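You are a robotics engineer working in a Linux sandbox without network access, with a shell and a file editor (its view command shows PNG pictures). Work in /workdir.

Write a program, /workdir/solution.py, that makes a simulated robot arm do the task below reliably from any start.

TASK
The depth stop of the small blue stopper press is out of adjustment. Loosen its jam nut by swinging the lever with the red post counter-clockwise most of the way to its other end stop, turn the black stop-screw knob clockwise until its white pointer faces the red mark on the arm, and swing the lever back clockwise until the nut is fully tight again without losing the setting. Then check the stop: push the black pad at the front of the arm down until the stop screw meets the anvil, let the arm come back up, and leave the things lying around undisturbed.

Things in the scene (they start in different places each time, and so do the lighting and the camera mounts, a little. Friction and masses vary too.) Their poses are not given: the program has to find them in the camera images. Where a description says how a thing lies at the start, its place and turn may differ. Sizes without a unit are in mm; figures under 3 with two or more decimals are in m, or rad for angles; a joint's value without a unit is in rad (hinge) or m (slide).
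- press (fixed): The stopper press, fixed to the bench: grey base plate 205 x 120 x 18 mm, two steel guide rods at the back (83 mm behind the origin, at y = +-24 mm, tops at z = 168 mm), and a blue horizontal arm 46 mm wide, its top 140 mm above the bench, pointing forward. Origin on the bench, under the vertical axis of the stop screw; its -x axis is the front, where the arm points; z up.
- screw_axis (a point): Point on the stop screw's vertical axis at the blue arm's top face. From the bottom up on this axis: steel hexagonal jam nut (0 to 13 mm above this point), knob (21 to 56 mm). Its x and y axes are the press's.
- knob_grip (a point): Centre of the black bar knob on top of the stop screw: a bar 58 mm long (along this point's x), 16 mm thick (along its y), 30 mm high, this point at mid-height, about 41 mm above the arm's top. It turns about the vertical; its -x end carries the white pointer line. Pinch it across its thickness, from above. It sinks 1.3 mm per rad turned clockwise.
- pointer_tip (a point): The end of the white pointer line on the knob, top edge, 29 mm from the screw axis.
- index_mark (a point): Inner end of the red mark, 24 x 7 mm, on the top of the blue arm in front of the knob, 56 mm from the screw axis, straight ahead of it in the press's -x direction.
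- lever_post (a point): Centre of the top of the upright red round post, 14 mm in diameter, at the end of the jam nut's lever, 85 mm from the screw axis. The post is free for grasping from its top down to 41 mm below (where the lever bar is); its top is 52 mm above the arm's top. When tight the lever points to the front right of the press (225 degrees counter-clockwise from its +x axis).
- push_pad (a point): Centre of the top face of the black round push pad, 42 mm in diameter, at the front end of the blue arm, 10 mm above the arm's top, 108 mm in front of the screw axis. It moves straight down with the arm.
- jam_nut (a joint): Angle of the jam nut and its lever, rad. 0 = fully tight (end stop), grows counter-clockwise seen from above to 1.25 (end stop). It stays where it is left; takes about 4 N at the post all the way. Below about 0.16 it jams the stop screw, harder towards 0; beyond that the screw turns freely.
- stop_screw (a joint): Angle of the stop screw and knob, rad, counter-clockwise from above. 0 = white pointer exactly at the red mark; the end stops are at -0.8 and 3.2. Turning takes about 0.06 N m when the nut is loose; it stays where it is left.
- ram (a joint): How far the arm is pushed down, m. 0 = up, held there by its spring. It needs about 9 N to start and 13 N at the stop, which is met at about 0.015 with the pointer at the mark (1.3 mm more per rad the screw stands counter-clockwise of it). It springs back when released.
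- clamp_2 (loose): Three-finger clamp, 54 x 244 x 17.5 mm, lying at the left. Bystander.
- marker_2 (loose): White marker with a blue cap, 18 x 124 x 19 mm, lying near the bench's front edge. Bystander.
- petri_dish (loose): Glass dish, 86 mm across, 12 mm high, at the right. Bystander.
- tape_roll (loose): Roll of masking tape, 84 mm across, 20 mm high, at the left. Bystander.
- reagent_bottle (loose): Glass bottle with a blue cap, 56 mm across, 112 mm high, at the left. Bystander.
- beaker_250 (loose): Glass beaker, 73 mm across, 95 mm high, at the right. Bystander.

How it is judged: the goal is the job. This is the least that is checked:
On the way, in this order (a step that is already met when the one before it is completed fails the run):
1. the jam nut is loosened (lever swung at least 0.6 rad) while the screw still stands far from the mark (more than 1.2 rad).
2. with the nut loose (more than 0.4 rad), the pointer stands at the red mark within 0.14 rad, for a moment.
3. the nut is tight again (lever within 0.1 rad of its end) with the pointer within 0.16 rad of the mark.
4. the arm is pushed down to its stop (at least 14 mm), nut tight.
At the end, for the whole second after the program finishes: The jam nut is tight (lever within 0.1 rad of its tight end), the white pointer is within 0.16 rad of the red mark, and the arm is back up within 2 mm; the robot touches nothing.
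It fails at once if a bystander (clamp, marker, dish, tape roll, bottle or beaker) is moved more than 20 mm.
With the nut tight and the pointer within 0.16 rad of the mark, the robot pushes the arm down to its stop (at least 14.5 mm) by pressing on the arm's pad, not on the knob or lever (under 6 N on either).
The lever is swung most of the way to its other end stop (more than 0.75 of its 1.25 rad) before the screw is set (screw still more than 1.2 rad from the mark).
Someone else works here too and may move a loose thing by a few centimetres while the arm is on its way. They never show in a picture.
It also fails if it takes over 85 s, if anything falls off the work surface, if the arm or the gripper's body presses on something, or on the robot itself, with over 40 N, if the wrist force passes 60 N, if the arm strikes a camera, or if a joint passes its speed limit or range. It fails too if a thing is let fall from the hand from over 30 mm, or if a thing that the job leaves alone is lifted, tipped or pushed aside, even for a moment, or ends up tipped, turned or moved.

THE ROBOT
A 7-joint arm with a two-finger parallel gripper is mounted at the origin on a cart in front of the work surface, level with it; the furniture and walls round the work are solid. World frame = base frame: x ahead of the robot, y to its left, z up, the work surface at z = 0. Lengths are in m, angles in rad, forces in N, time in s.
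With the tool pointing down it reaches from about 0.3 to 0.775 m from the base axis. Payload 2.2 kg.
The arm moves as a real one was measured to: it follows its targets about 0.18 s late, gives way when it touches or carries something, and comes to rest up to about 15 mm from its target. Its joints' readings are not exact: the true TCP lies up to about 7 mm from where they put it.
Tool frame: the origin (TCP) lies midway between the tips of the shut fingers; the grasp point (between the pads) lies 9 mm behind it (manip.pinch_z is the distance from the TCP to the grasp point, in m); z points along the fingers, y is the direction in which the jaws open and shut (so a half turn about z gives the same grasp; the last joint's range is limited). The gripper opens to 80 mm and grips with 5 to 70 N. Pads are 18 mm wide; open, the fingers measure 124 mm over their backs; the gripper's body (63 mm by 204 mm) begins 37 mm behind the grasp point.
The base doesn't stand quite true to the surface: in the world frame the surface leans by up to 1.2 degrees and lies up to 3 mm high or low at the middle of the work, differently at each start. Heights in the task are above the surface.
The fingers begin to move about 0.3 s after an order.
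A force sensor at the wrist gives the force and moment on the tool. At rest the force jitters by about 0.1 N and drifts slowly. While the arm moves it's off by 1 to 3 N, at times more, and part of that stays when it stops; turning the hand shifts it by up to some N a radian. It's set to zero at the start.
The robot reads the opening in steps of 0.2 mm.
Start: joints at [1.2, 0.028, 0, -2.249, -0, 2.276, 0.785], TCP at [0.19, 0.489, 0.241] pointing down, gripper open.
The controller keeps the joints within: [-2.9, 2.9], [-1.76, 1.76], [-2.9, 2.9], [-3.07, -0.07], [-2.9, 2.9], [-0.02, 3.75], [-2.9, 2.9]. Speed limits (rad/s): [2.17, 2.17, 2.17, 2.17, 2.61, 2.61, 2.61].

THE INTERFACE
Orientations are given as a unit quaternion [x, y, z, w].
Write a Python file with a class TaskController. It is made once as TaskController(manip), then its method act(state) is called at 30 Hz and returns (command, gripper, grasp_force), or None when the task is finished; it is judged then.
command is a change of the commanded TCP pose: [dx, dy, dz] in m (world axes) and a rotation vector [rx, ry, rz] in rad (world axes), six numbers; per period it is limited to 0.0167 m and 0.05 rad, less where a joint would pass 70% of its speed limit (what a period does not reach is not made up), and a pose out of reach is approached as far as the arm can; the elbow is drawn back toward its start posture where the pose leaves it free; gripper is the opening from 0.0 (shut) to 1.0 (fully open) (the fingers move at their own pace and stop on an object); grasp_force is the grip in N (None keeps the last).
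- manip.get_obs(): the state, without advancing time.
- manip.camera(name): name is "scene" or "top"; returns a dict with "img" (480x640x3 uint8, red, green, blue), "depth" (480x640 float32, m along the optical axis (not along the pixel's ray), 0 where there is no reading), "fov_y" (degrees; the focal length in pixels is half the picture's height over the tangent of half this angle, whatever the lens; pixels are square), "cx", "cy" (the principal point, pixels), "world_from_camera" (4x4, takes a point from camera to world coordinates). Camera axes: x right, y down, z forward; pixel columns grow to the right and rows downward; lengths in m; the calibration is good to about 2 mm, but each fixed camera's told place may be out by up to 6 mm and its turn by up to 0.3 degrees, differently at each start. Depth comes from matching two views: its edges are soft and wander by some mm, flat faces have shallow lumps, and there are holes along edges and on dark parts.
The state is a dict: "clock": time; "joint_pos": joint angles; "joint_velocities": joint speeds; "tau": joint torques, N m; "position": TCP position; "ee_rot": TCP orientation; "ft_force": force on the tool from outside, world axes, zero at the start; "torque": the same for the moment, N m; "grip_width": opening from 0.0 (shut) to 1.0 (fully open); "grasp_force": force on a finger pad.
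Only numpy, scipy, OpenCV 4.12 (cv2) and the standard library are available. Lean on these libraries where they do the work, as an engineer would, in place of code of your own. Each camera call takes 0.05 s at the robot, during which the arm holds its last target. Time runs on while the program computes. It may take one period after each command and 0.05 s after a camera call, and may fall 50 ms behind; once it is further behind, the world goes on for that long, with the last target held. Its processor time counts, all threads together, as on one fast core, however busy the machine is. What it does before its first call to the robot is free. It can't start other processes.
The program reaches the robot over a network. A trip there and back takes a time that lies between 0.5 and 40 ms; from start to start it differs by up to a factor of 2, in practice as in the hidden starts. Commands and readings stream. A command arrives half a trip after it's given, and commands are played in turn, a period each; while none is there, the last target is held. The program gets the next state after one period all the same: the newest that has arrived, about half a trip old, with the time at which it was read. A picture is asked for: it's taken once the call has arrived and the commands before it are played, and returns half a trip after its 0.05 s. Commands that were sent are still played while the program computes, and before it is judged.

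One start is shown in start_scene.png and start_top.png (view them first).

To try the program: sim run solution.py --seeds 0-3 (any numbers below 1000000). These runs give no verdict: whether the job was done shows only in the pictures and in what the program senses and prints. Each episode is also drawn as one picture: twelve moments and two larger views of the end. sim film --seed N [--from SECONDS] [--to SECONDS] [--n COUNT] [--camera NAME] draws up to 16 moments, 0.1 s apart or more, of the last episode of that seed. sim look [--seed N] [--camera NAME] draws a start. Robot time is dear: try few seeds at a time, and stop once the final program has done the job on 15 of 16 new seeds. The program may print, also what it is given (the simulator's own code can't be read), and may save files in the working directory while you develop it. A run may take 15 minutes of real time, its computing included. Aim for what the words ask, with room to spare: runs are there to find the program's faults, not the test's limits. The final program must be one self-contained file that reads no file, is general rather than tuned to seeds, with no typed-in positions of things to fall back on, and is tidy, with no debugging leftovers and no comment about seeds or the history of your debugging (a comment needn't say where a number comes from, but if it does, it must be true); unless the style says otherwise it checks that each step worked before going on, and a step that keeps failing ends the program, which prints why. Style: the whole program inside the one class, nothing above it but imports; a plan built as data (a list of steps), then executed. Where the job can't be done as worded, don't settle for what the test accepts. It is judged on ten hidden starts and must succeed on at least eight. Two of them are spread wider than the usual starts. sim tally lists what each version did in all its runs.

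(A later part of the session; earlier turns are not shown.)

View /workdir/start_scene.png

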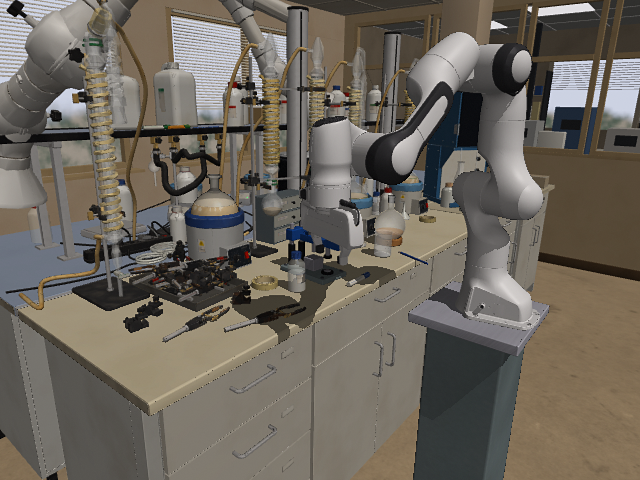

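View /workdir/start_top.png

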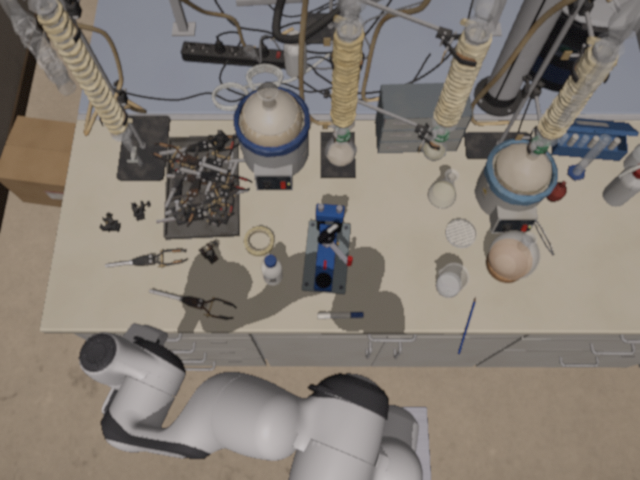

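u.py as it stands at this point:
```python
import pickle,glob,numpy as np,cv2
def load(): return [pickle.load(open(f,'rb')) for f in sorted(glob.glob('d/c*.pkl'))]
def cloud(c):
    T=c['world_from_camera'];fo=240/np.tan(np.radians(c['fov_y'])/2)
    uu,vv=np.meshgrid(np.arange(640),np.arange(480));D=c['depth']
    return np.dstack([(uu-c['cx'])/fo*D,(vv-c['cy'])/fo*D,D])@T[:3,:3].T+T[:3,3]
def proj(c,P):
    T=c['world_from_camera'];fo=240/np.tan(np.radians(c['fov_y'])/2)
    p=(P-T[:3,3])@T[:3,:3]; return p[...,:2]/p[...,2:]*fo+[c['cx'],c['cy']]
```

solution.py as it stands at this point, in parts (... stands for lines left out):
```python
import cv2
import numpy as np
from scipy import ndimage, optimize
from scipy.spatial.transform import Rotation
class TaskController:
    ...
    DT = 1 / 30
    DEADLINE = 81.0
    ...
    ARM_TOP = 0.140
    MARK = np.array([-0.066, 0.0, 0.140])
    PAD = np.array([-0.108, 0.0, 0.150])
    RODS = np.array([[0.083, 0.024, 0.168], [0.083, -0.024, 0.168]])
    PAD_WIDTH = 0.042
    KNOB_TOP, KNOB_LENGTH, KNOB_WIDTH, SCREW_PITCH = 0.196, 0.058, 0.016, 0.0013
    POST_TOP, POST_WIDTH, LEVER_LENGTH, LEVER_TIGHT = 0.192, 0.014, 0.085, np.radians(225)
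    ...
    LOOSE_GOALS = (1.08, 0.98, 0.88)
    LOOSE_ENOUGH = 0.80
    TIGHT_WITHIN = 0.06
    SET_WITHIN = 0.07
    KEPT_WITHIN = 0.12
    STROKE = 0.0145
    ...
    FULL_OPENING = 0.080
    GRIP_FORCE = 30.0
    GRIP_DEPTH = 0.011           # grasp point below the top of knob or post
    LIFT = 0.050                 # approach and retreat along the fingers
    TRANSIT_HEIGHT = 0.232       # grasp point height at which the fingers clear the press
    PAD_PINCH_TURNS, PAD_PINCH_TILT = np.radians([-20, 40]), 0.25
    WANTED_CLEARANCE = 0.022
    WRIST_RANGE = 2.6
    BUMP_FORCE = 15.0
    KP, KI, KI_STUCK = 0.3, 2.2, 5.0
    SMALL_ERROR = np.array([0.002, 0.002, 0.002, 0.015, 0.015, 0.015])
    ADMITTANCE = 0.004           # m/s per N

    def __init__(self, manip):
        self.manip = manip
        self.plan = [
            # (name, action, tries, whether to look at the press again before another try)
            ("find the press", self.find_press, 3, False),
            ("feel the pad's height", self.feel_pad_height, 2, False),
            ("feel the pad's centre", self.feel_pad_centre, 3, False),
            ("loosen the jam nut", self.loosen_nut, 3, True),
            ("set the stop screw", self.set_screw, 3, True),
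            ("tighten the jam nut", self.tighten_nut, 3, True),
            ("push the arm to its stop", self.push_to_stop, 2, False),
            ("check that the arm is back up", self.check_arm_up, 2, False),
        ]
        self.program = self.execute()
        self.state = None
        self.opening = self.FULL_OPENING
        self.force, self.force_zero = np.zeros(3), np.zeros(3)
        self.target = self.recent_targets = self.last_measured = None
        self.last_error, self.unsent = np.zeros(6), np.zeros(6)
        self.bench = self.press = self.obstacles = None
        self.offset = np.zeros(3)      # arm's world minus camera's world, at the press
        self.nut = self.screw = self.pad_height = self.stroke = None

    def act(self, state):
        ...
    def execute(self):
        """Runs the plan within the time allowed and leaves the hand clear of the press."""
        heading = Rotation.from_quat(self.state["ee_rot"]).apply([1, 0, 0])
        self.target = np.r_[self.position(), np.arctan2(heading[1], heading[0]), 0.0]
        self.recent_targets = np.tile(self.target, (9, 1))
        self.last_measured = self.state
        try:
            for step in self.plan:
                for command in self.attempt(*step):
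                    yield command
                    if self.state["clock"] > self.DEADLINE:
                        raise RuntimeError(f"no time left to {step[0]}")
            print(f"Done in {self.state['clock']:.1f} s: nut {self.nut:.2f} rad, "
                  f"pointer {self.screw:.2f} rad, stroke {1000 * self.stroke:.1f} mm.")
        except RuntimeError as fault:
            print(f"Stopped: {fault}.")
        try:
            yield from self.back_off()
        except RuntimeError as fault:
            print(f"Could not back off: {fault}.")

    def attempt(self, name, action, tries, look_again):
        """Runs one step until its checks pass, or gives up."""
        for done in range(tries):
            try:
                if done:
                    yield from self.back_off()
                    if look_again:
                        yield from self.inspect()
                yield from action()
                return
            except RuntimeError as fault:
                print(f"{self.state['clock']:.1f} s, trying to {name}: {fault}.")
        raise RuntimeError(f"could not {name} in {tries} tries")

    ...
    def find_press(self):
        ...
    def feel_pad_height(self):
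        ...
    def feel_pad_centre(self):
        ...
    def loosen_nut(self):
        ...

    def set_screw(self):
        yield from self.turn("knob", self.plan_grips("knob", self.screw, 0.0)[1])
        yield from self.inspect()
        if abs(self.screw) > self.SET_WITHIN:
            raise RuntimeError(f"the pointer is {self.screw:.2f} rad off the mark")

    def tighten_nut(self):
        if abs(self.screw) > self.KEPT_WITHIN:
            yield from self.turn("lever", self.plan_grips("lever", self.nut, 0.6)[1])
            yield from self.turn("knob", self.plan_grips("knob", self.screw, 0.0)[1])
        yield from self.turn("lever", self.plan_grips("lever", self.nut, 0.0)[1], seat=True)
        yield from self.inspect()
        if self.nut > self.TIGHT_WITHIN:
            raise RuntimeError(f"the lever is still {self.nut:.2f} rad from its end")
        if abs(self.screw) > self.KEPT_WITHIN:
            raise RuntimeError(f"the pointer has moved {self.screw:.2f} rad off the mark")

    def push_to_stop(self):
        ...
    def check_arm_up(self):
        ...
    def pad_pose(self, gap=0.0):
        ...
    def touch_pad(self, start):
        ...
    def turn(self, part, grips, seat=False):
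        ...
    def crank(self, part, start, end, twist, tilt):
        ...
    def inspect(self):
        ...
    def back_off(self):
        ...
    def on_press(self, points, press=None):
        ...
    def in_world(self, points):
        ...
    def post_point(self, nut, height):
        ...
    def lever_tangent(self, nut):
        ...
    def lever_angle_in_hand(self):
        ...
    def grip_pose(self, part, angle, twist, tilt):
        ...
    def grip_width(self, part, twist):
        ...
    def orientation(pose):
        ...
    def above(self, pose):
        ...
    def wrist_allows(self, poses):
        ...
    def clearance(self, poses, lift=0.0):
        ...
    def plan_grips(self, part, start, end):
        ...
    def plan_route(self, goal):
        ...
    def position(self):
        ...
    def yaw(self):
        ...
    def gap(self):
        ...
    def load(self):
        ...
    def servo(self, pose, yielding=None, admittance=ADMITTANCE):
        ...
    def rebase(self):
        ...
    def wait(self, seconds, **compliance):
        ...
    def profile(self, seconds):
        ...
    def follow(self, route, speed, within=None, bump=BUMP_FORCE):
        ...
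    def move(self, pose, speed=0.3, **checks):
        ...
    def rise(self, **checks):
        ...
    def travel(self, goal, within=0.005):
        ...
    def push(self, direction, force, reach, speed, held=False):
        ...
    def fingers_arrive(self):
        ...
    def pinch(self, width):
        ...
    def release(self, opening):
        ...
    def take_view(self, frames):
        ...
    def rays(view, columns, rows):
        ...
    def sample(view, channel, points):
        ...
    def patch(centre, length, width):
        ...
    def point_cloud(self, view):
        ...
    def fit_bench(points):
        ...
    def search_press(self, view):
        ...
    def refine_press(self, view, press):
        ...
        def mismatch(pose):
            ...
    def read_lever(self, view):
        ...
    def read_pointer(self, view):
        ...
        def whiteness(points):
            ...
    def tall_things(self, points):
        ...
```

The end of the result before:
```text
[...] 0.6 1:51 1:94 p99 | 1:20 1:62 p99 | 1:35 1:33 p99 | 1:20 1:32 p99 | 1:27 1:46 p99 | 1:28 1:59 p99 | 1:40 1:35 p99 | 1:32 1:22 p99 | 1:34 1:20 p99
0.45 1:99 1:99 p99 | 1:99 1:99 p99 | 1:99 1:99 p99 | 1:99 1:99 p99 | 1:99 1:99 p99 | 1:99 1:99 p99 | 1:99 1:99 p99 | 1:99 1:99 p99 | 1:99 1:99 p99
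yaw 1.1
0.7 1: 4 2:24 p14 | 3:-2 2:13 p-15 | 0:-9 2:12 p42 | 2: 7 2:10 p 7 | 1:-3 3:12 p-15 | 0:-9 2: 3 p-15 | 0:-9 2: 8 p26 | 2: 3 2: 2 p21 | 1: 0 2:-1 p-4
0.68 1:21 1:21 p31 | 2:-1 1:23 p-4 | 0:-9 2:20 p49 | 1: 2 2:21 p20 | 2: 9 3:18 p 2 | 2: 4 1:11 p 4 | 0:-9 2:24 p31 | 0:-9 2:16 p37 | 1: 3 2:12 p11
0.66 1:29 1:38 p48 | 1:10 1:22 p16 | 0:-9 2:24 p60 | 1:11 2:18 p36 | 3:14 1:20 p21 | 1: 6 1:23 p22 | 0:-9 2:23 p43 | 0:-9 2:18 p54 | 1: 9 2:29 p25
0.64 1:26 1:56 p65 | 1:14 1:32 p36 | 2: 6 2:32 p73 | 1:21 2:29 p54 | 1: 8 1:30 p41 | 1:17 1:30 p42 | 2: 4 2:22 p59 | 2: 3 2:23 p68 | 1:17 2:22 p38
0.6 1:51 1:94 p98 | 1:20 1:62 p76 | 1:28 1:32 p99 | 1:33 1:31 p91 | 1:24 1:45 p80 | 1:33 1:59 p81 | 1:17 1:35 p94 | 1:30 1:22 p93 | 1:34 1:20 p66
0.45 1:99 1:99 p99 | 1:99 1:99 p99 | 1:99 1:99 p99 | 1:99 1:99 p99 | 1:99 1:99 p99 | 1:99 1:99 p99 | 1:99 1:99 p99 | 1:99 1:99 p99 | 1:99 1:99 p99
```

```bash
cd /workdir; cat solution.py wrap.txt > dbg.py; cat >> dbg.py <<'E'
TaskController.WANTED_CLEARANCE=0.04
_pg=TaskController.plan_grips
def pg(s,part,a,b):
    if part=='knob' and s.press[1]>0.05 and not hasattr(s,'once'): s.once=1; b=0.2
    return _pg(s,part,a,b)
TaskController.plan_grips=pg
E
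sim run dbg.py --seeds 0,2
```

```text
seed 0: ran (57.06 s, 0.12 s of it while the program computed)
  peaks (forces smoothed over 0.04 s; joint_speed as a share of its limit): {'wrist_N': 25.36, 'joint_speed': 0.63}
  printed:
      0.1  0.1s find_press (array([ 0.646, -0.015, -0.536]), 'nut 0.035 screw 2.360')
      5.0  1.1s push z 154.6 F [-1.4  0.3  3.7]
      9.0  0.9s pinch gap 41.0
     11.9  0.9s pinch gap 41.0
     13.6  8.6s feel_pad_centre [-1.8  0.4  7.8]
     18.3  0.9s pinch gap 13.3
     22.2  8.6s turn ('lever', [[0.52, 0.0, 1.08]], 'nut 1.079 screw 2.360')
     25.9  0.9s pinch gap 15.8
     31.0  8.8s turn ('knob', [[0.0, 0.3, 0.0]], 'nut 1.079 screw -0.005')
     32.7  1.7s inspect nut 1.080 screw -0.010
     38.4  0.9s pinch gap 13.3
     41.4  0.6s push z 175.7 F [  4.9 -11.2  -0.2]
     43.0 10.3s turn ('lever', [[0.52, 0.0, 0.0]], 'nut 0.002 screw -0.010')
     44.5  1.6s inspect nut 0.005 screw -0.010
     48.7  1.2s push z 154.5 F [-1.3  0.6  5.1]
     50.3  1.6s push z 138.3 F [-1.9  0.2 22.6]
     54.6  1.0s push z 154.4 F [-2.2 -0.2  3.9]
    Done in 54.6 s: nut 0.01 rad, pointer -0.01 rad, stroke 16.3 mm.
    log 6458 q7 -1.84 1.98 minclear 0.025
seed 2: ran (72.2 s, 0.12 s of it while the program computed)
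  peaks (forces smoothed over 0.04 s; joint_speed as a share of its limit): {'wrist_N': 25.55, 'joint_speed': 0.65}
  printed:
      0.1  0.1s find_press (array([ 0.619,  0.073, -0.066]), 'nut 0.020 screw 2.160')
      5.3  1.3s push z 151.2 F [-1.6 -1.2  3.8]
      9.5  0.9s pinch gap 41.0
     12.4  0.9s pinch gap 41.0
     14.1  8.8s feel_pad_centre [-3.3 -1.   6.1]
     19.6  0.9s pinch gap 13.3
     23.5  9.4s turn ('lever', [[-0.52, 0.0, 1.08]], 'nut 1.066 screw 2.160')
     26.9  0.8s pinch gap 57.7
     34.4  0.9s pinch gap 15.8
     37.9 14.4s turn ('knob', [[-1.57, 0.0, 0.9], [0.0, 0.0, 0.2]], 'nut 1.066 screw 0.195')
     39.6  1.7s inspect nut 1.075 screw 0.200
    39.6 s, trying to set the stop screw: the pointer is 0.20 rad off the mark.
     40.1  0.5s inspect nut 1.075 screw 0.200
     45.0  0.9s pinch gap 15.8
     47.3  7.2s turn ('knob', [[0.0, 0.0, 0.0]], 'nut 1.075 screw -0.003')
     49.0  1.7s inspect nut 1.075 screw -0.020
     54.2  0.9s pinch gap 13.3
     57.0  0.4s push z 172.5 F [ 9.5 -8.2 -1.8]
     58.5  9.6s turn ('lever', [[-0.52, 0.0, 0.0]], 'nut 0.029 screw -0.020')
     60.2  1.6s inspect nut 0.000 screw -0.010
     63.9  1.1s push z 151.1 F [-2.7 -0.3  4.7]
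     65.6  1.6s push z 135.0 F [-3.3 -0.7 22.7]
     69.7  1.0s push z 151.2 F [-2.  -0.5  4.5]
    Done in 69.7 s: nut 0.00 rad, pointer -0.01 rad, stroke 16.3 mm.
    log 6193 q7 -2.45 1.62 minclear 0.039
seed 0 drawn, picture: /workdir/pics/film_23_0.png
seed 2 drawn, picture: /workdir/pics/film_23_2.png
2 run
```

```bash
cd /workdir; python3 - <<'E'
s=open('solution.py').read()
def rep(a,b):
    global s
    assert s.count(a)==1,a
    s=s.replace(a,b)
rep('''self.check_arm_up, 2, False),
''','''self.check_arm_up, 2, False),
            ("check that the setting has held", self.check_setting, 2, False),
''')
rep('''seat=True)
        yield from self.inspect()
''','''seat=True)
        yield from self.check_setting()

    def check_setting(self):
        yield from self.inspect()
''')
rep('''mm low")
''','''mm low")
        yield from self.back_off()
''')
rep('''    def tighten_nut(self):
''','''    def tighten_nut(self):
        """Swings the lever back onto its stop, first resetting a pointer that has strayed."""
''')
rep("KP, KI, KI_STUCK = 0.3, 2.2, 5.0","KP, KI, KI_STUCK = 0.3, 2.2, 5.0      # KI_STUCK adds to KI on small errors while at rest")
open('solution.py','w').write(s)
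E
sed -n 1,290p solution.py; awk 'length>105' solution.py
```

```bash
cd /workdir; sim run solution.py --seeds 100-107
```

```text
import cv2
import numpy as np
from scipy import ndimage, optimize
from scipy.spatial.transform import Rotation


class TaskController:
    """Resets the depth stop of the stopper press and tries it.

    The top camera finds the press, its pointer and lever, and the tall things near it.
    Touching and pinching the push pad gives the offset between the camera's world and
    the arm's. Lever and knob are then turned in one or more grips, chosen so that the
    hand keeps clear of the tall things.

    A hand pose is [x, y, z, yaw, tilt]: the grasp point, the heading of the tool's x axis
    (not wrapped), and the lean about the jaw axis. Whatever takes robot time is a
    generator of commands, and raises RuntimeError when its check fails.
    """

    DT = 1 / 30
    DEADLINE = 81.0

    # The press, in its own frame (m, rad).
    ARM_TOP = 0.140
    MARK = np.array([-0.066, 0.0, 0.140])
    PAD = np.array([-0.108, 0.0, 0.150])
    RODS = np.array([[0.083, 0.024, 0.168], [0.083, -0.024, 0.168]])
    PAD_WIDTH = 0.042
    KNOB_TOP, KNOB_LENGTH, KNOB_WIDTH, SCREW_PITCH = 0.196, 0.058, 0.016, 0.0013
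    POST_TOP, POST_WIDTH, LEVER_LENGTH, LEVER_TIGHT = 0.192, 0.014, 0.085, np.radians(225)

    # What counts as done (rad, m).
    LOOSE_GOALS = (1.08, 0.98, 0.88)
    LOOSE_ENOUGH = 0.80
    TIGHT_WITHIN = 0.06
    SET_WITHIN = 0.07
    KEPT_WITHIN = 0.12
    STROKE = 0.0145

    # The hand and its motion.
    FULL_OPENING = 0.080
    GRIP_FORCE = 30.0
    GRIP_DEPTH = 0.011           # grasp point below the top of knob or post
    LIFT = 0.050                 # approach and retreat along the fingers
    TRANSIT_HEIGHT = 0.232       # grasp point height at which the fingers clear the press
    PAD_PINCH_TURNS, PAD_PINCH_TILT = np.radians([-20, 40]), 0.25
    WANTED_CLEARANCE = 0.022
    WRIST_RANGE = 2.6
    BUMP_FORCE = 15.0
    KP, KI, KI_STUCK = 0.3, 2.2, 5.0      # KI_STUCK adds to KI on small errors while at rest
    SMALL_ERROR = np.array([0.002, 0.002, 0.002, 0.015, 0.015, 0.015])
    ADMITTANCE = 0.004           # m/s per N

    def __init__(self, manip):
        self.manip = manip
        self.plan = [
            # (name, action, tries, whether to look at the press again before another try)
            ("find the press", self.find_press, 3, False),
            ("feel the pad's height", self.feel_pad_height, 2, False),
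            ("feel the pad's centre", self.feel_pad_centre, 3, False),
            ("loosen the jam nut", self.loosen_nut, 3, True),
            ("set the stop screw", self.set_screw, 3, True),
            ("tighten the jam nut", self.tighten_nut, 3, True),
            ("push the arm to its stop", self.push_to_stop, 2, False),
            ("check that the arm is back up", self.check_arm_up, 2, False),
            ("check that the setting has held", self.check_setting, 2, False),
        ]
        self.program = self.execute()
        self.state = None
        self.opening = self.FULL_OPENING
        self.force, self.force_zero = np.zeros(3), np.zeros(3)
        self.target = self.recent_targets = self.last_measured = None
        self.last_error, self.unsent = np.zeros(6), np.zeros(6)
        self.bench = self.press = self.obstacles = None
        self.offset = np.zeros(3)      # arm's world minus camera's world, at the press
        self.nut = self.screw = self.pad_height = self.stroke = None

    def act(self, state):
        self.state = state
        self.force += 0.5 * (state["ft_force"] - self.force)
        command = next(self.program, None)
        if command is None:
            return None
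        return command, self.opening / self.FULL_OPENING, self.GRIP_FORCE

    def execute(self):
        """Runs the plan within the time allowed and leaves the hand clear of the press."""
        heading = Rotation.from_quat(self.state["ee_rot"]).apply([1, 0, 0])
        self.target = np.r_[self.position(), np.arctan2(heading[1], heading[0]), 0.0]
        self.recent_targets = np.tile(self.target, (9, 1))
        self.last_measured = self.state
        try:
            for step in self.plan:
                for command in self.attempt(*step):
                    yield command
                    if self.state["clock"] > self.DEADLINE:
                        raise RuntimeError(f"no time left to {step[0]}")
            print(f"Done in {self.state['clock']:.1f} s: nut {self.nut:.2f} rad, "
                  f"pointer {self.screw:.2f} rad, stroke {1000 * self.stroke:.1f} mm.")
        except RuntimeError as fault:
            print(f"Stopped: {fault}.")
        try:
            yield from self.back_off()
        except RuntimeError as fault:
            print(f"Could not back off: {fault}.")

    def attempt(self, name, action, tries, look_again):
        """Runs one step until its checks pass, or gives up."""
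        for done in range(tries):
            try:
                if done:
                    yield from self.back_off()
                    if look_again:
                        yield from self.inspect()
                yield from action()
                return
            except RuntimeError as fault:
                print(f"{self.state['clock']:.1f} s, trying to {name}: {fault}.")
        raise RuntimeError(f"could not {name} in {tries} tries")

    # ------------------------------------------------------------------ the steps

    def find_press(self):
        yield from self.wait(0.1)
        view = self.take_view(frames=5)
        points = self.point_cloud(view)
        self.bench = self.fit_bench(points)
        self.press = self.refine_press(view, self.search_press(view))
        self.nut, self.screw = self.read_lever(view), self.read_pointer(view)
        self.obstacles = self.tall_things(points)

    def feel_pad_height(self):
        self.opening = 0.0
        yield from self.travel(self.above(self.pad_pose()))
        height = yield from self.touch_pad(start=0.020)
        self.offset[2] += height - self.in_world(self.PAD)[2]
        self.pad_height = height

    def feel_pad_centre(self):
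        """Pinches the round pad from two directions; each pinch centres the hand on it.

        The hand leans to the front to keep its body away from the knob and the post.
        """
        yaws = self.pad_pose()[3] + self.PAD_PINCH_TURNS
        tilt = self.PAD_PINCH_TILT * np.sign(np.cos(yaws[0] - self.press[2]))
        centre = self.in_world(self.PAD) + [0, 0, self.manip.pinch_z - 0.0055]
        self.opening = self.FULL_OPENING
        yield from self.move(self.pad_pose(0.014), speed=0.1)
        yield from self.move(np.r_[self.target[:3], yaws[0], tilt], within=0.004)
        yield from self.fingers_arrive()
        jaws, readings = [], []
        for yaw in yaws:
            yield from self.move(np.r_[self.target[:2], centre[2], yaw, tilt], speed=0.04,
                                 within=0.002)
            yield from self.pinch(self.PAD_WIDTH)
            jaw = Rotation.from_quat(self.state["ee_rot"]).apply([0, 1, 0])
            jaws.append(jaw[:2])
            readings.append(jaw @ (self.position() - centre))
            yield from self.release(self.FULL_OPENING)
        shift = np.linalg.solve(jaws, readings)
        if np.linalg.norm(shift) > 0.025:
            raise RuntimeError("the pad is not where the camera saw it")
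        self.offset[:2] += shift
        yield from self.rise()

    def loosen_nut(self):
        """Swings as far towards the other end stop as the things nearby allow."""
        options = [self.plan_grips("lever", self.nut, goal) for goal in self.LOOSE_GOALS]
        grips = options[np.argmin([cost + 0.8 * i for i, (cost, _) in enumerate(options)])][1]
        yield from self.turn("lever", grips)
        if self.nut < self.LOOSE_ENOUGH:
            raise RuntimeError(f"the lever only reached {self.nut:.2f} rad")

    def set_screw(self):
        yield from self.turn("knob", self.plan_grips("knob", self.screw, 0.0)[1])
        yield from self.inspect()
        if abs(self.screw) > self.SET_WITHIN:
            raise RuntimeError(f"the pointer is {self.screw:.2f} rad off the mark")

    def tighten_nut(self):
        """Swings the lever back onto its stop, first resetting a pointer that has strayed."""
        if abs(self.screw) > self.KEPT_WITHIN:
            yield from self.turn("lever", self.plan_grips("lever", self.nut, 0.6)[1])
            yield from self.turn("knob", self.plan_grips("knob", self.screw, 0.0)[1])
        yield from self.turn("lever", self.plan_grips("lever", self.nut, 0.0)[1], seat=True)
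        yield from self.check_setting()

    def check_setting(self):
        yield from self.inspect()
        if self.nut > self.TIGHT_WITHIN:
            raise RuntimeError(f"the lever is still {self.nut:.2f} rad from its end")
        if abs(self.screw) > self.KEPT_WITHIN:
            raise RuntimeError(f"the pointer has moved {self.screw:.2f} rad off the mark")

    def push_to_stop(self):
        self.opening = 0.0
        yield from self.travel(self.above(self.pad_pose()))
        self.pad_height = yield from self.touch_pad(start=0.012)
        down = np.array([0, 0, -1.0])
        yield from self.push(down, force=22.0, reach=0.045, speed=0.015, held=True)
        yield from self.wait(0.5, yielding=np.eye(3), admittance=0.0)
        self.stroke = self.pad_height - self.state["position"][2]
        self.rebase()
        yield from self.move(self.pad_pose(0.008), speed=0.025, bump=np.inf)
        if self.stroke < self.STROKE:
            raise RuntimeError(f"the arm only went down {1000 * self.stroke:.1f} mm")

    def check_arm_up(self):
        sag = self.pad_height - (yield from self.touch_pad(start=0.008))
        if sag > 0.002:
            raise RuntimeError(f"the pad stands {1000 * sag:.1f} mm low")
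        yield from self.back_off()

    # ------------------------------------------------------------------ handling the press

    def pad_pose(self, gap=0.0):
        """Fingertips `gap` above the pad, the hand's body aslant, clear of knob and post."""
        centre = self.in_world(self.PAD) + [0, 0, self.manip.pinch_z + gap]
        poses = np.array([np.r_[centre, self.press[2] + yaw, 0.0] for yaw in np.radians([-25, 155])])
        allowed = np.all([self.wrist_allows(poses + [0, 0, 0, turn, self.PAD_PINCH_TILT])
                          for turn in self.PAD_PINCH_TURNS], axis=0)
        return poses[np.argmin(np.abs(poses[:, 3] - self.target[3]) + 10 * ~allowed)]

    def touch_pad(self, start):
        """Lowers the shut fingers onto the pad, too lightly to move it; returns its height."""
        self.opening = 0.0
        yield from self.move(self.pad_pose(start), speed=0.1, within=0.003)
        yield from self.fingers_arrive()
        self.force_zero = self.force.copy()
        yield from self.push(np.array([0, 0, -1.0]), force=3.5, reach=2 * start + 0.008, speed=0.015)
        return self.state["position"][2]

    def turn(self, part, grips, seat=False):
        """Turns the lever or knob through a list of grips; `seat` ends hard on the tight stop."""
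        if not grips:
            raise RuntimeError(f"there is no room for the hand at the {part}")
        for index, (twist, tilt, end) in enumerate(grips):
            start = self.nut if part == "lever" else self.screw
            width = self.grip_width(part, twist)
            pose = self.grip_pose(part, start, twist, tilt)
            self.opening = min(width + 0.034, self.FULL_OPENING)
            yield from self.travel(self.above(pose))
            yield from self.fingers_arrive()
            yield from self.move(pose, speed=0.1, within=0.002, bump=8.0)
            yield from self.pinch(width)
            yield from self.crank(part, start, end, twist, tilt)
            if seat and index == len(grips) - 1:
                yield from self.push(-self.lever_tangent(0.0), force=12.0, reach=0.030,
                                     speed=0.015, held=True)
            yield from self.wait(0.2, yielding=np.eye(3))
            if part == "lever":
                self.nut = self.lever_angle_in_hand()
            else:
                self.screw = self.yaw() - self.press[2] - twist
            if abs(self.gap() - width) > 0.004:
                raise RuntimeError(f"the {part} slipped from the fingers")
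            yield from self.release(min(width + 0.026, self.FULL_OPENING))
            yield from self.rise()

    def crank(self, part, start, end, twist, tilt):
        """Carries the held part round the screw axis, giving way in the directions it is bound."""
        shift = self.target - self.grip_pose(part, start, twist, tilt)
        shift[3:] = 0
        rate = 0.6 if part == "lever" else 1.0
        shares = self.profile(abs(end - start) / rate)
        for step, share in enumerate(np.r_[shares, np.ones(45)]):
            angle = start + share * (end - start)
            yielding = np.eye(3)
            if part == "lever":
                yielding -= np.outer(self.lever_tangent(angle), self.lever_tangent(angle))
            pose = self.grip_pose(part, angle, twist, tilt) + shift
            yield from self.servo(pose, yielding)
            if np.linalg.norm(self.load()) > 25.0:
                raise RuntimeError(f"the {part} is stuck")
            if part == "lever":
                arrived = (abs(self.lever_tangent(end) @ (pose[:3] - self.position())) < 0.003
                           or np.linalg.norm(self.load()) > 12.0)
            else:
                arrived = abs(pose[3] - self.yaw()) < 0.012
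            if step >= len(shares) + 6 and arrived:
                break

    def inspect(self):
        """Swings the arm out of the top camera's way and reads the lever and the pointer."""
        bearing = np.arctan2(self.press[1], self.press[0]) + 0.7
        yaw = np.clip(self.target[3], bearing - 1.2, bearing + 2.6)
        yield from self.travel(np.array([0.42 * np.cos(bearing), 0.42 * np.sin(bearing),
                                         self.target[2], yaw, 0.0]), within=0.03)
        view = self.take_view(frames=2)
        self.nut, self.screw = self.read_lever(view), self.read_pointer(view)
        scale = max(1.0, np.linalg.norm(self.unsent[:3]) / 0.016, np.linalg.norm(self.unsent[3:]) / 0.049)
```

```text
seed 100: ran (58.44 s, 0.12 s of it while the program computed)
  peaks (forces smoothed over 0.04 s; joint_speed as a share of its limit): {'wrist_N': 26.34, 'joint_speed': 0.63}
  printed:
    Done in 57.0 s: nut 0.01 rad, pointer -0.01 rad, stroke 16.2 mm.
seed 101: ran (58.3 s, 0.13 s of it while the program computed)
  peaks (forces smoothed over 0.04 s; joint_speed as a share of its limit): {'wrist_N': 25.3, 'joint_speed': 0.64}
  printed:
    Done in 56.8 s: nut -0.01 rad, pointer 0.00 rad, stroke 16.4 mm.
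seed 102: ran (58.15 s, 0.1 s of it while the program computed)
  peaks (forces smoothed over 0.04 s; joint_speed as a share of its limit): {'wrist_N': 26.08, 'joint_speed': 0.66}
  printed:
    Done in 56.7 s: nut 0.00 rad, pointer -0.01 rad, stroke 16.2 mm.
seed 103: ran (56.96 s, 0.12 s of it while the program computed)
  peaks (forces smoothed over 0.04 s; joint_speed as a share of its limit): {'wrist_N': 27.62, 'joint_speed': 0.65}
  printed:
    Done in 55.5 s: nut -0.01 rad, pointer -0.01 rad, stroke 16.2 mm.
seed 104: ran (67.7 s, 0.1 s of it while the program computed)
  peaks (forces smoothed over 0.04 s; joint_speed as a share of its limit): {'wrist_N': 26.3, 'joint_speed': 0.55}
  printed:
    Done in 66.2 s: nut 0.01 rad, pointer -0.02 rad, stroke 16.4 mm.
seed 105: ran (58.03 s, 0.1 s of it while the program computed)
  peaks (forces smoothed over 0.04 s; joint_speed as a share of its limit): {'wrist_N': 26.53, 'joint_speed': 0.65}
  printed:
    Done in 56.6 s: nut -0.00 rad, pointer 0.00 rad, stroke 16.4 mm.
seed 106: ran (66.61 s, 0.1 s of it while the program computed)
  peaks (forces smoothed over 0.04 s; joint_speed as a share of its limit): {'wrist_N': 24.16, 'joint_speed': 0.63}
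  printed:
    Done in 65.2 s: nut -0.02 rad, pointer -0.01 rad, stroke 16.5 mm.
seed 107: ran (58.53 s, 0.12 s of it while the program computed)
  peaks (forces smoothed over 0.04 s; joint_speed as a share of its limit): {'wrist_N': 26.66, 'joint_speed': 0.66}
  printed:
    Done in 57.1 s: nut 0.00 rad, pointer 0.00 rad, stroke 16.2 mm.
seed 100 drawn, picture: /workdir/pics/film_31_100.png
seed 101 drawn, picture: /workdir/pics/film_31_101.png
seed 102 drawn, picture: /workdir/pics/film_31_102.png
seed 103 drawn, picture: /workdir/pics/film_31_103.png
seed 104 drawn, picture: /workdir/pics/film_31_104.png
seed 105 drawn, picture: /workdir/pics/film_31_105.png
seed 106 drawn, picture: /workdir/pics/film_31_106.png
seed 107 drawn, picture: /workdir/pics/film_31_107.png
8 run
```

```bash
cd /workdir; sim run solution.py --seeds 108-115 | grep -v drawn; python3 - <<'E'
import cv2,glob,numpy as np
t=[]
for s in range(100,116):
    im=cv2.imread(glob.glob('pics/film_*_%d.png'%s)[0])
    c=cv2.resize(im[675+120:675+320,190:470],None,fx=1.75,fy=1.75,interpolation=cv2.INTER_CUBIC);cv2.putText(c,str(s),(5,20),0,.7,(0,0,255),2);t.append(c)
cv2.imwrite('o.png',np.vstack([np.hstack(t[i:i+4]) for i in range(0,16,4)]))
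E
sim tally
```

View /workdir/o.png

```text
seed 108: ran (57.51 s, 0.08 s of it while the program computed)
  peaks (forces smoothed over 0.04 s; joint_speed as a share of its limit): {'wrist_N': 25.52, 'joint_speed': 0.66}
  printed:
    Done in 56.0 s: nut 0.01 rad, pointer -0.02 rad, stroke 16.3 mm.
seed 109: ran (57.44 s, 0.08 s of it while the program computed)
  peaks (forces smoothed over 0.04 s; joint_speed as a share of its limit): {'wrist_N': 24.51, 'joint_speed': 0.64}
  printed:
    Done in 56.0 s: nut 0.01 rad, pointer -0.02 rad, stroke 16.1 mm.
seed 110: ran (56.9 s, 0.12 s of it while the program computed)
  peaks (forces smoothed over 0.04 s; joint_speed as a share of its limit): {'wrist_N': 25.99, 'joint_speed': 0.65}
  printed:
    Done in 55.5 s: nut -0.01 rad, pointer 0.02 rad, stroke 16.1 mm.
seed 111: ran (56.83 s, 0.12 s of it while the program computed)
  peaks (forces smoothed over 0.04 s; joint_speed as a share of its limit): {'wrist_N': 26.46, 'joint_speed': 0.66}
  printed:
    Done in 55.4 s: nut -0.01 rad, pointer 0.01 rad, stroke 16.1 mm.
seed 112: ran (58.03 s, 0.12 s of it while the program computed)
  peaks (forces smoothed over 0.04 s; joint_speed as a share of its limit): {'wrist_N': 24.79, 'joint_speed': 0.66}
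  printed:
    Done in 56.6 s: nut -0.01 rad, pointer 0.00 rad, stroke 16.2 mm.
seed 113: ran (56.36 s, 0.12 s of it while the program computed)
  peaks (forces smoothed over 0.04 s; joint_speed as a share of its limit): {'wrist_N': 24.45, 'joint_speed': 0.64}
  printed:
    Done in 54.9 s: nut -0.00 rad, pointer 0.02 rad, stroke 16.3 mm.
seed 114: ran (58.67 s, 0.13 s of it while the program computed)
  peaks (forces smoothed over 0.04 s; joint_speed as a share of its limit): {'wrist_N': 25.1, 'joint_speed': 0.63}
  printed:
    Done in 57.2 s: nut 0.01 rad, pointer -0.01 rad, stroke 16.3 mm.
seed 115: ran (57.2 s, 0.12 s of it while the program computed)
  peaks (forces smoothed over 0.04 s; joint_speed as a share of its limit): {'wrist_N': 25.68, 'joint_speed': 0.64}
  printed:
    Done in 55.8 s: nut -0.01 rad, pointer 0.01 rad, stroke 16.3 mm.
8 run
version 1, cap.py: 4 runs, on seeds 0-3; peak wrist force 0 N, highest fall 0 mm, largest shift of a thing to be left alone 0 mm
version 2, cap.py: 12 runs, on seeds 4-15; peak wrist force 0 N, highest fall 0 mm, largest shift of a thing to be left alone 0 mm
version 3, ex1.py: 1 runs, on seeds 3; peak wrist force 1 N, highest fall 0 mm, largest shift of a thing to be left alone 0 mm
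version 4, dbg.py: 1 runs, on seeds 1; peak wrist force 32 N, highest fall 0 mm, largest shift of a thing to be left alone 0 mm
version 5, dbg.py: 3 runs, on seeds 0,2-3; peak wrist force 26 N, highest fall 0 mm, largest shift of a thing to be left alone 0 mm
version 6, dbg.py: 2 runs, on seeds 0,2; peak wrist force 26 N, highest fall 0 mm, largest shift of a thing to be left alone 0 mm
version 7, solution.py as it stands: 16 runs, on seeds 100-115; peak wrist force 28 N, highest fall 0 mm, largest shift of a thing to be left alone 0 mm
```

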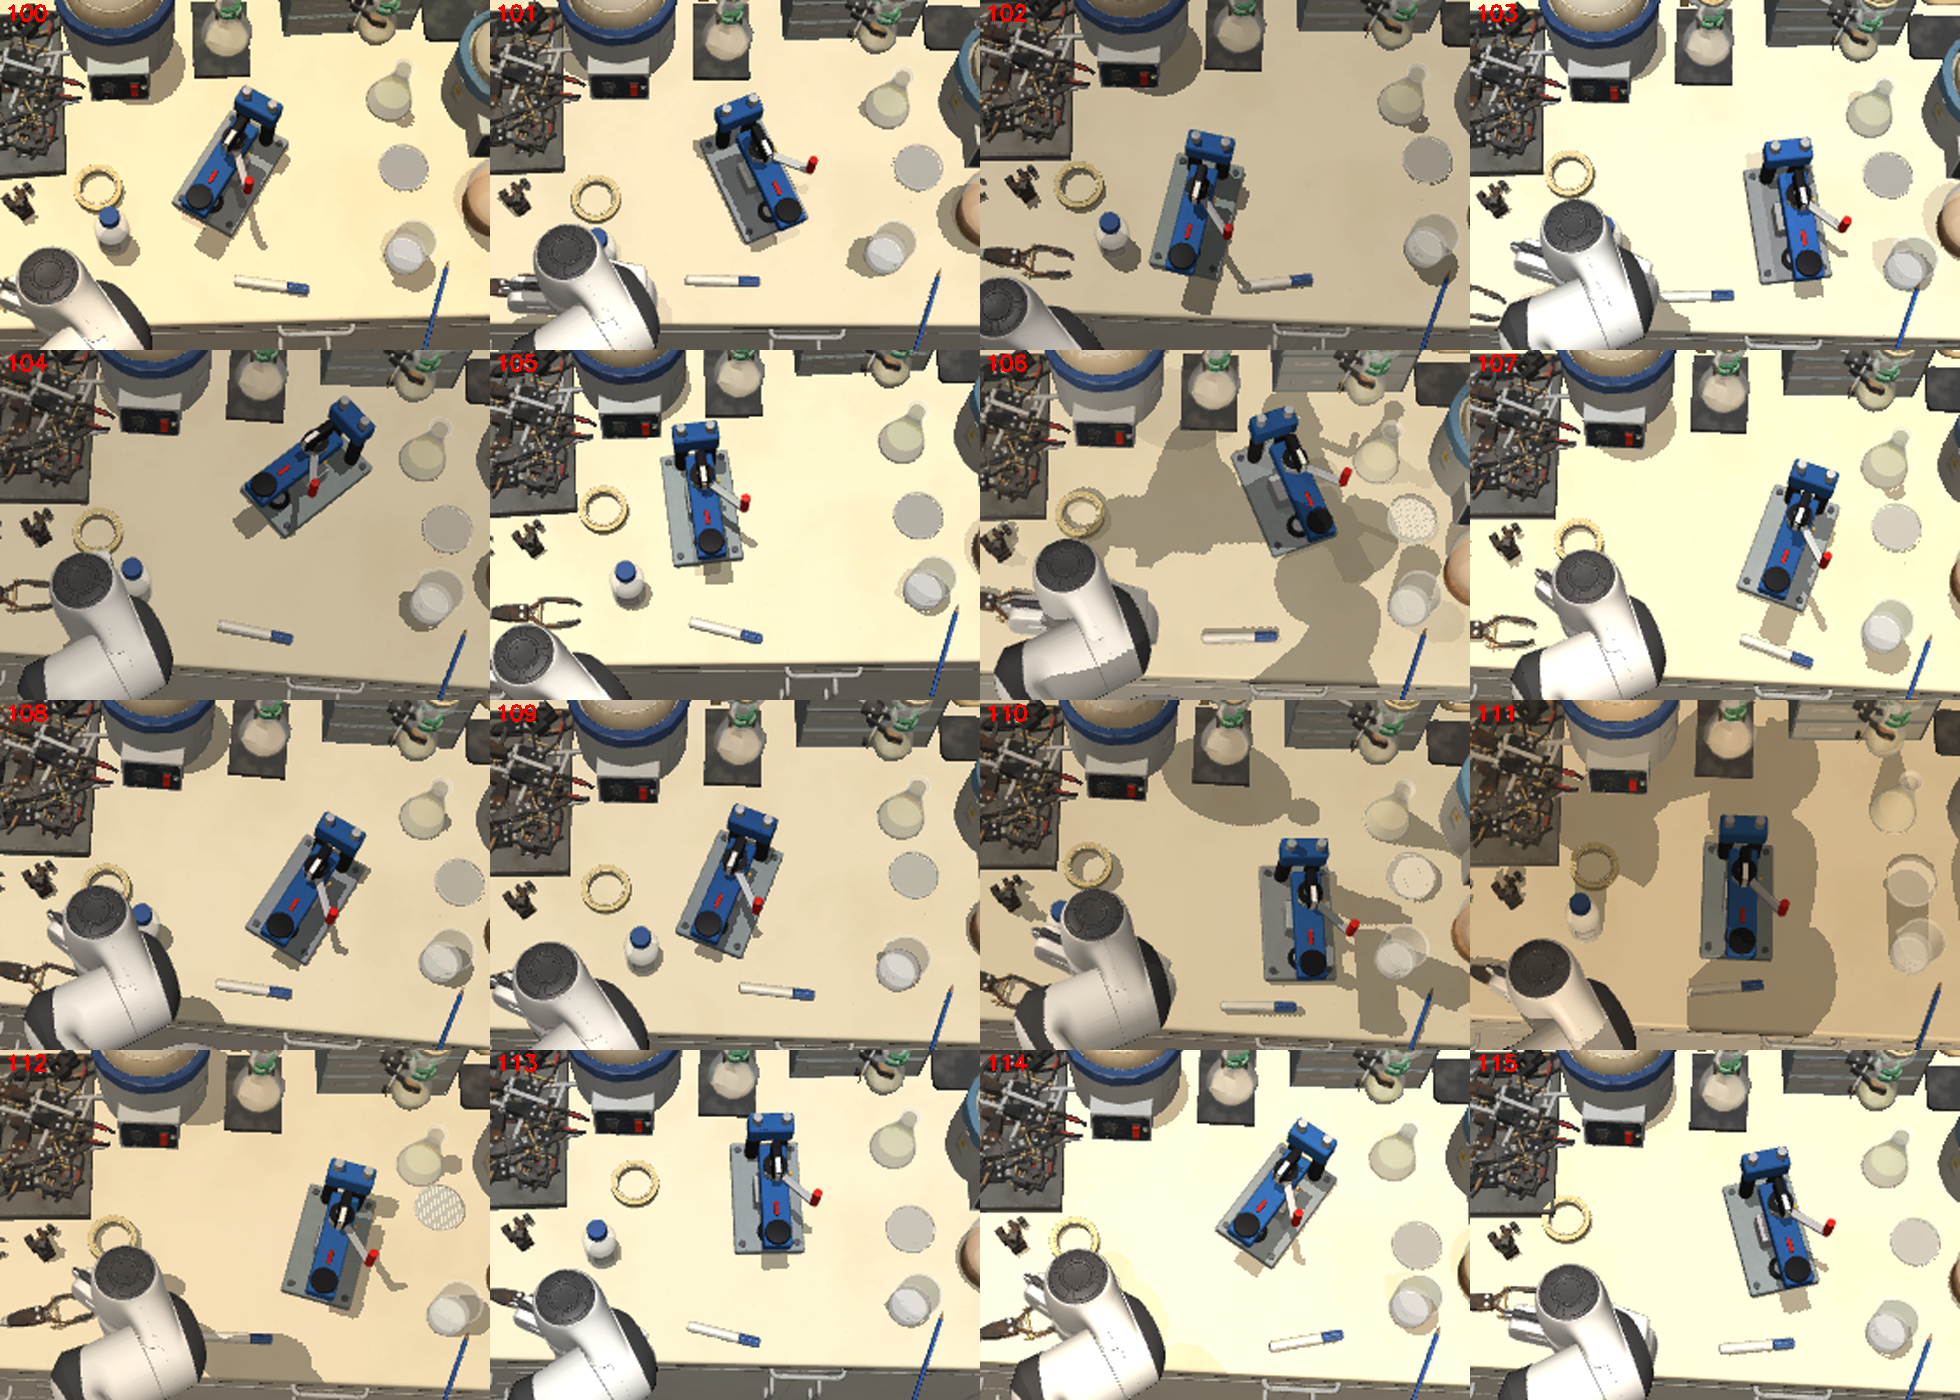

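```bash
cd /workdir; cat > off3.py <<'E'
from u import *
from solution import TaskController as TC
class M:
    pinch_z=.0088
    def __init__(s,d,f): s.d=d;s.i=0;s.f=f
    def camera(s,n):
        s.i+=1;c=dict(s.d[n][s.i%len(s.d[n])]);c['img']=np.clip(s.f(c['img'].astype('f4')),0,255).astype('u1');return c
def run(d,f):
    c=TC(M(d,f));v=c.take_view(3);c.bench=c.fit_bench(c.point_cloud(v))
    try: c.press=c.refine_press(v,c.search_press(v));return np.r_[c.press,c.read_lever(v),c.read_pointer(v)]
    except RuntimeError as e: return str(e)
L=load();ref=[run(d,lambda x:x) for d in L]
for n,f in dict(g85=lambda x:x*.85,g70=lambda x:x*.7,g55=lambda x:x*.55,g140=lambda x:x*1.4,haze=lambda x:x*.75+45,warm=lambda x:x*[1.1,1,.85],cool=lambda x:x*[.87,1,1.1]).items():
    o=[run(d,f) for d in L];print(n,[r if isinstance(r,str) else (r-q).round(3) for r,q in zip(o,ref) if isinstance(r,str) or (abs(r-q)>[.002,.002,.02,.03,.05]).any()])
E
python3 off3.py
```

```text
g85 []
g70 []
g55 []
g140 []
haze []
warm []
cool []
```

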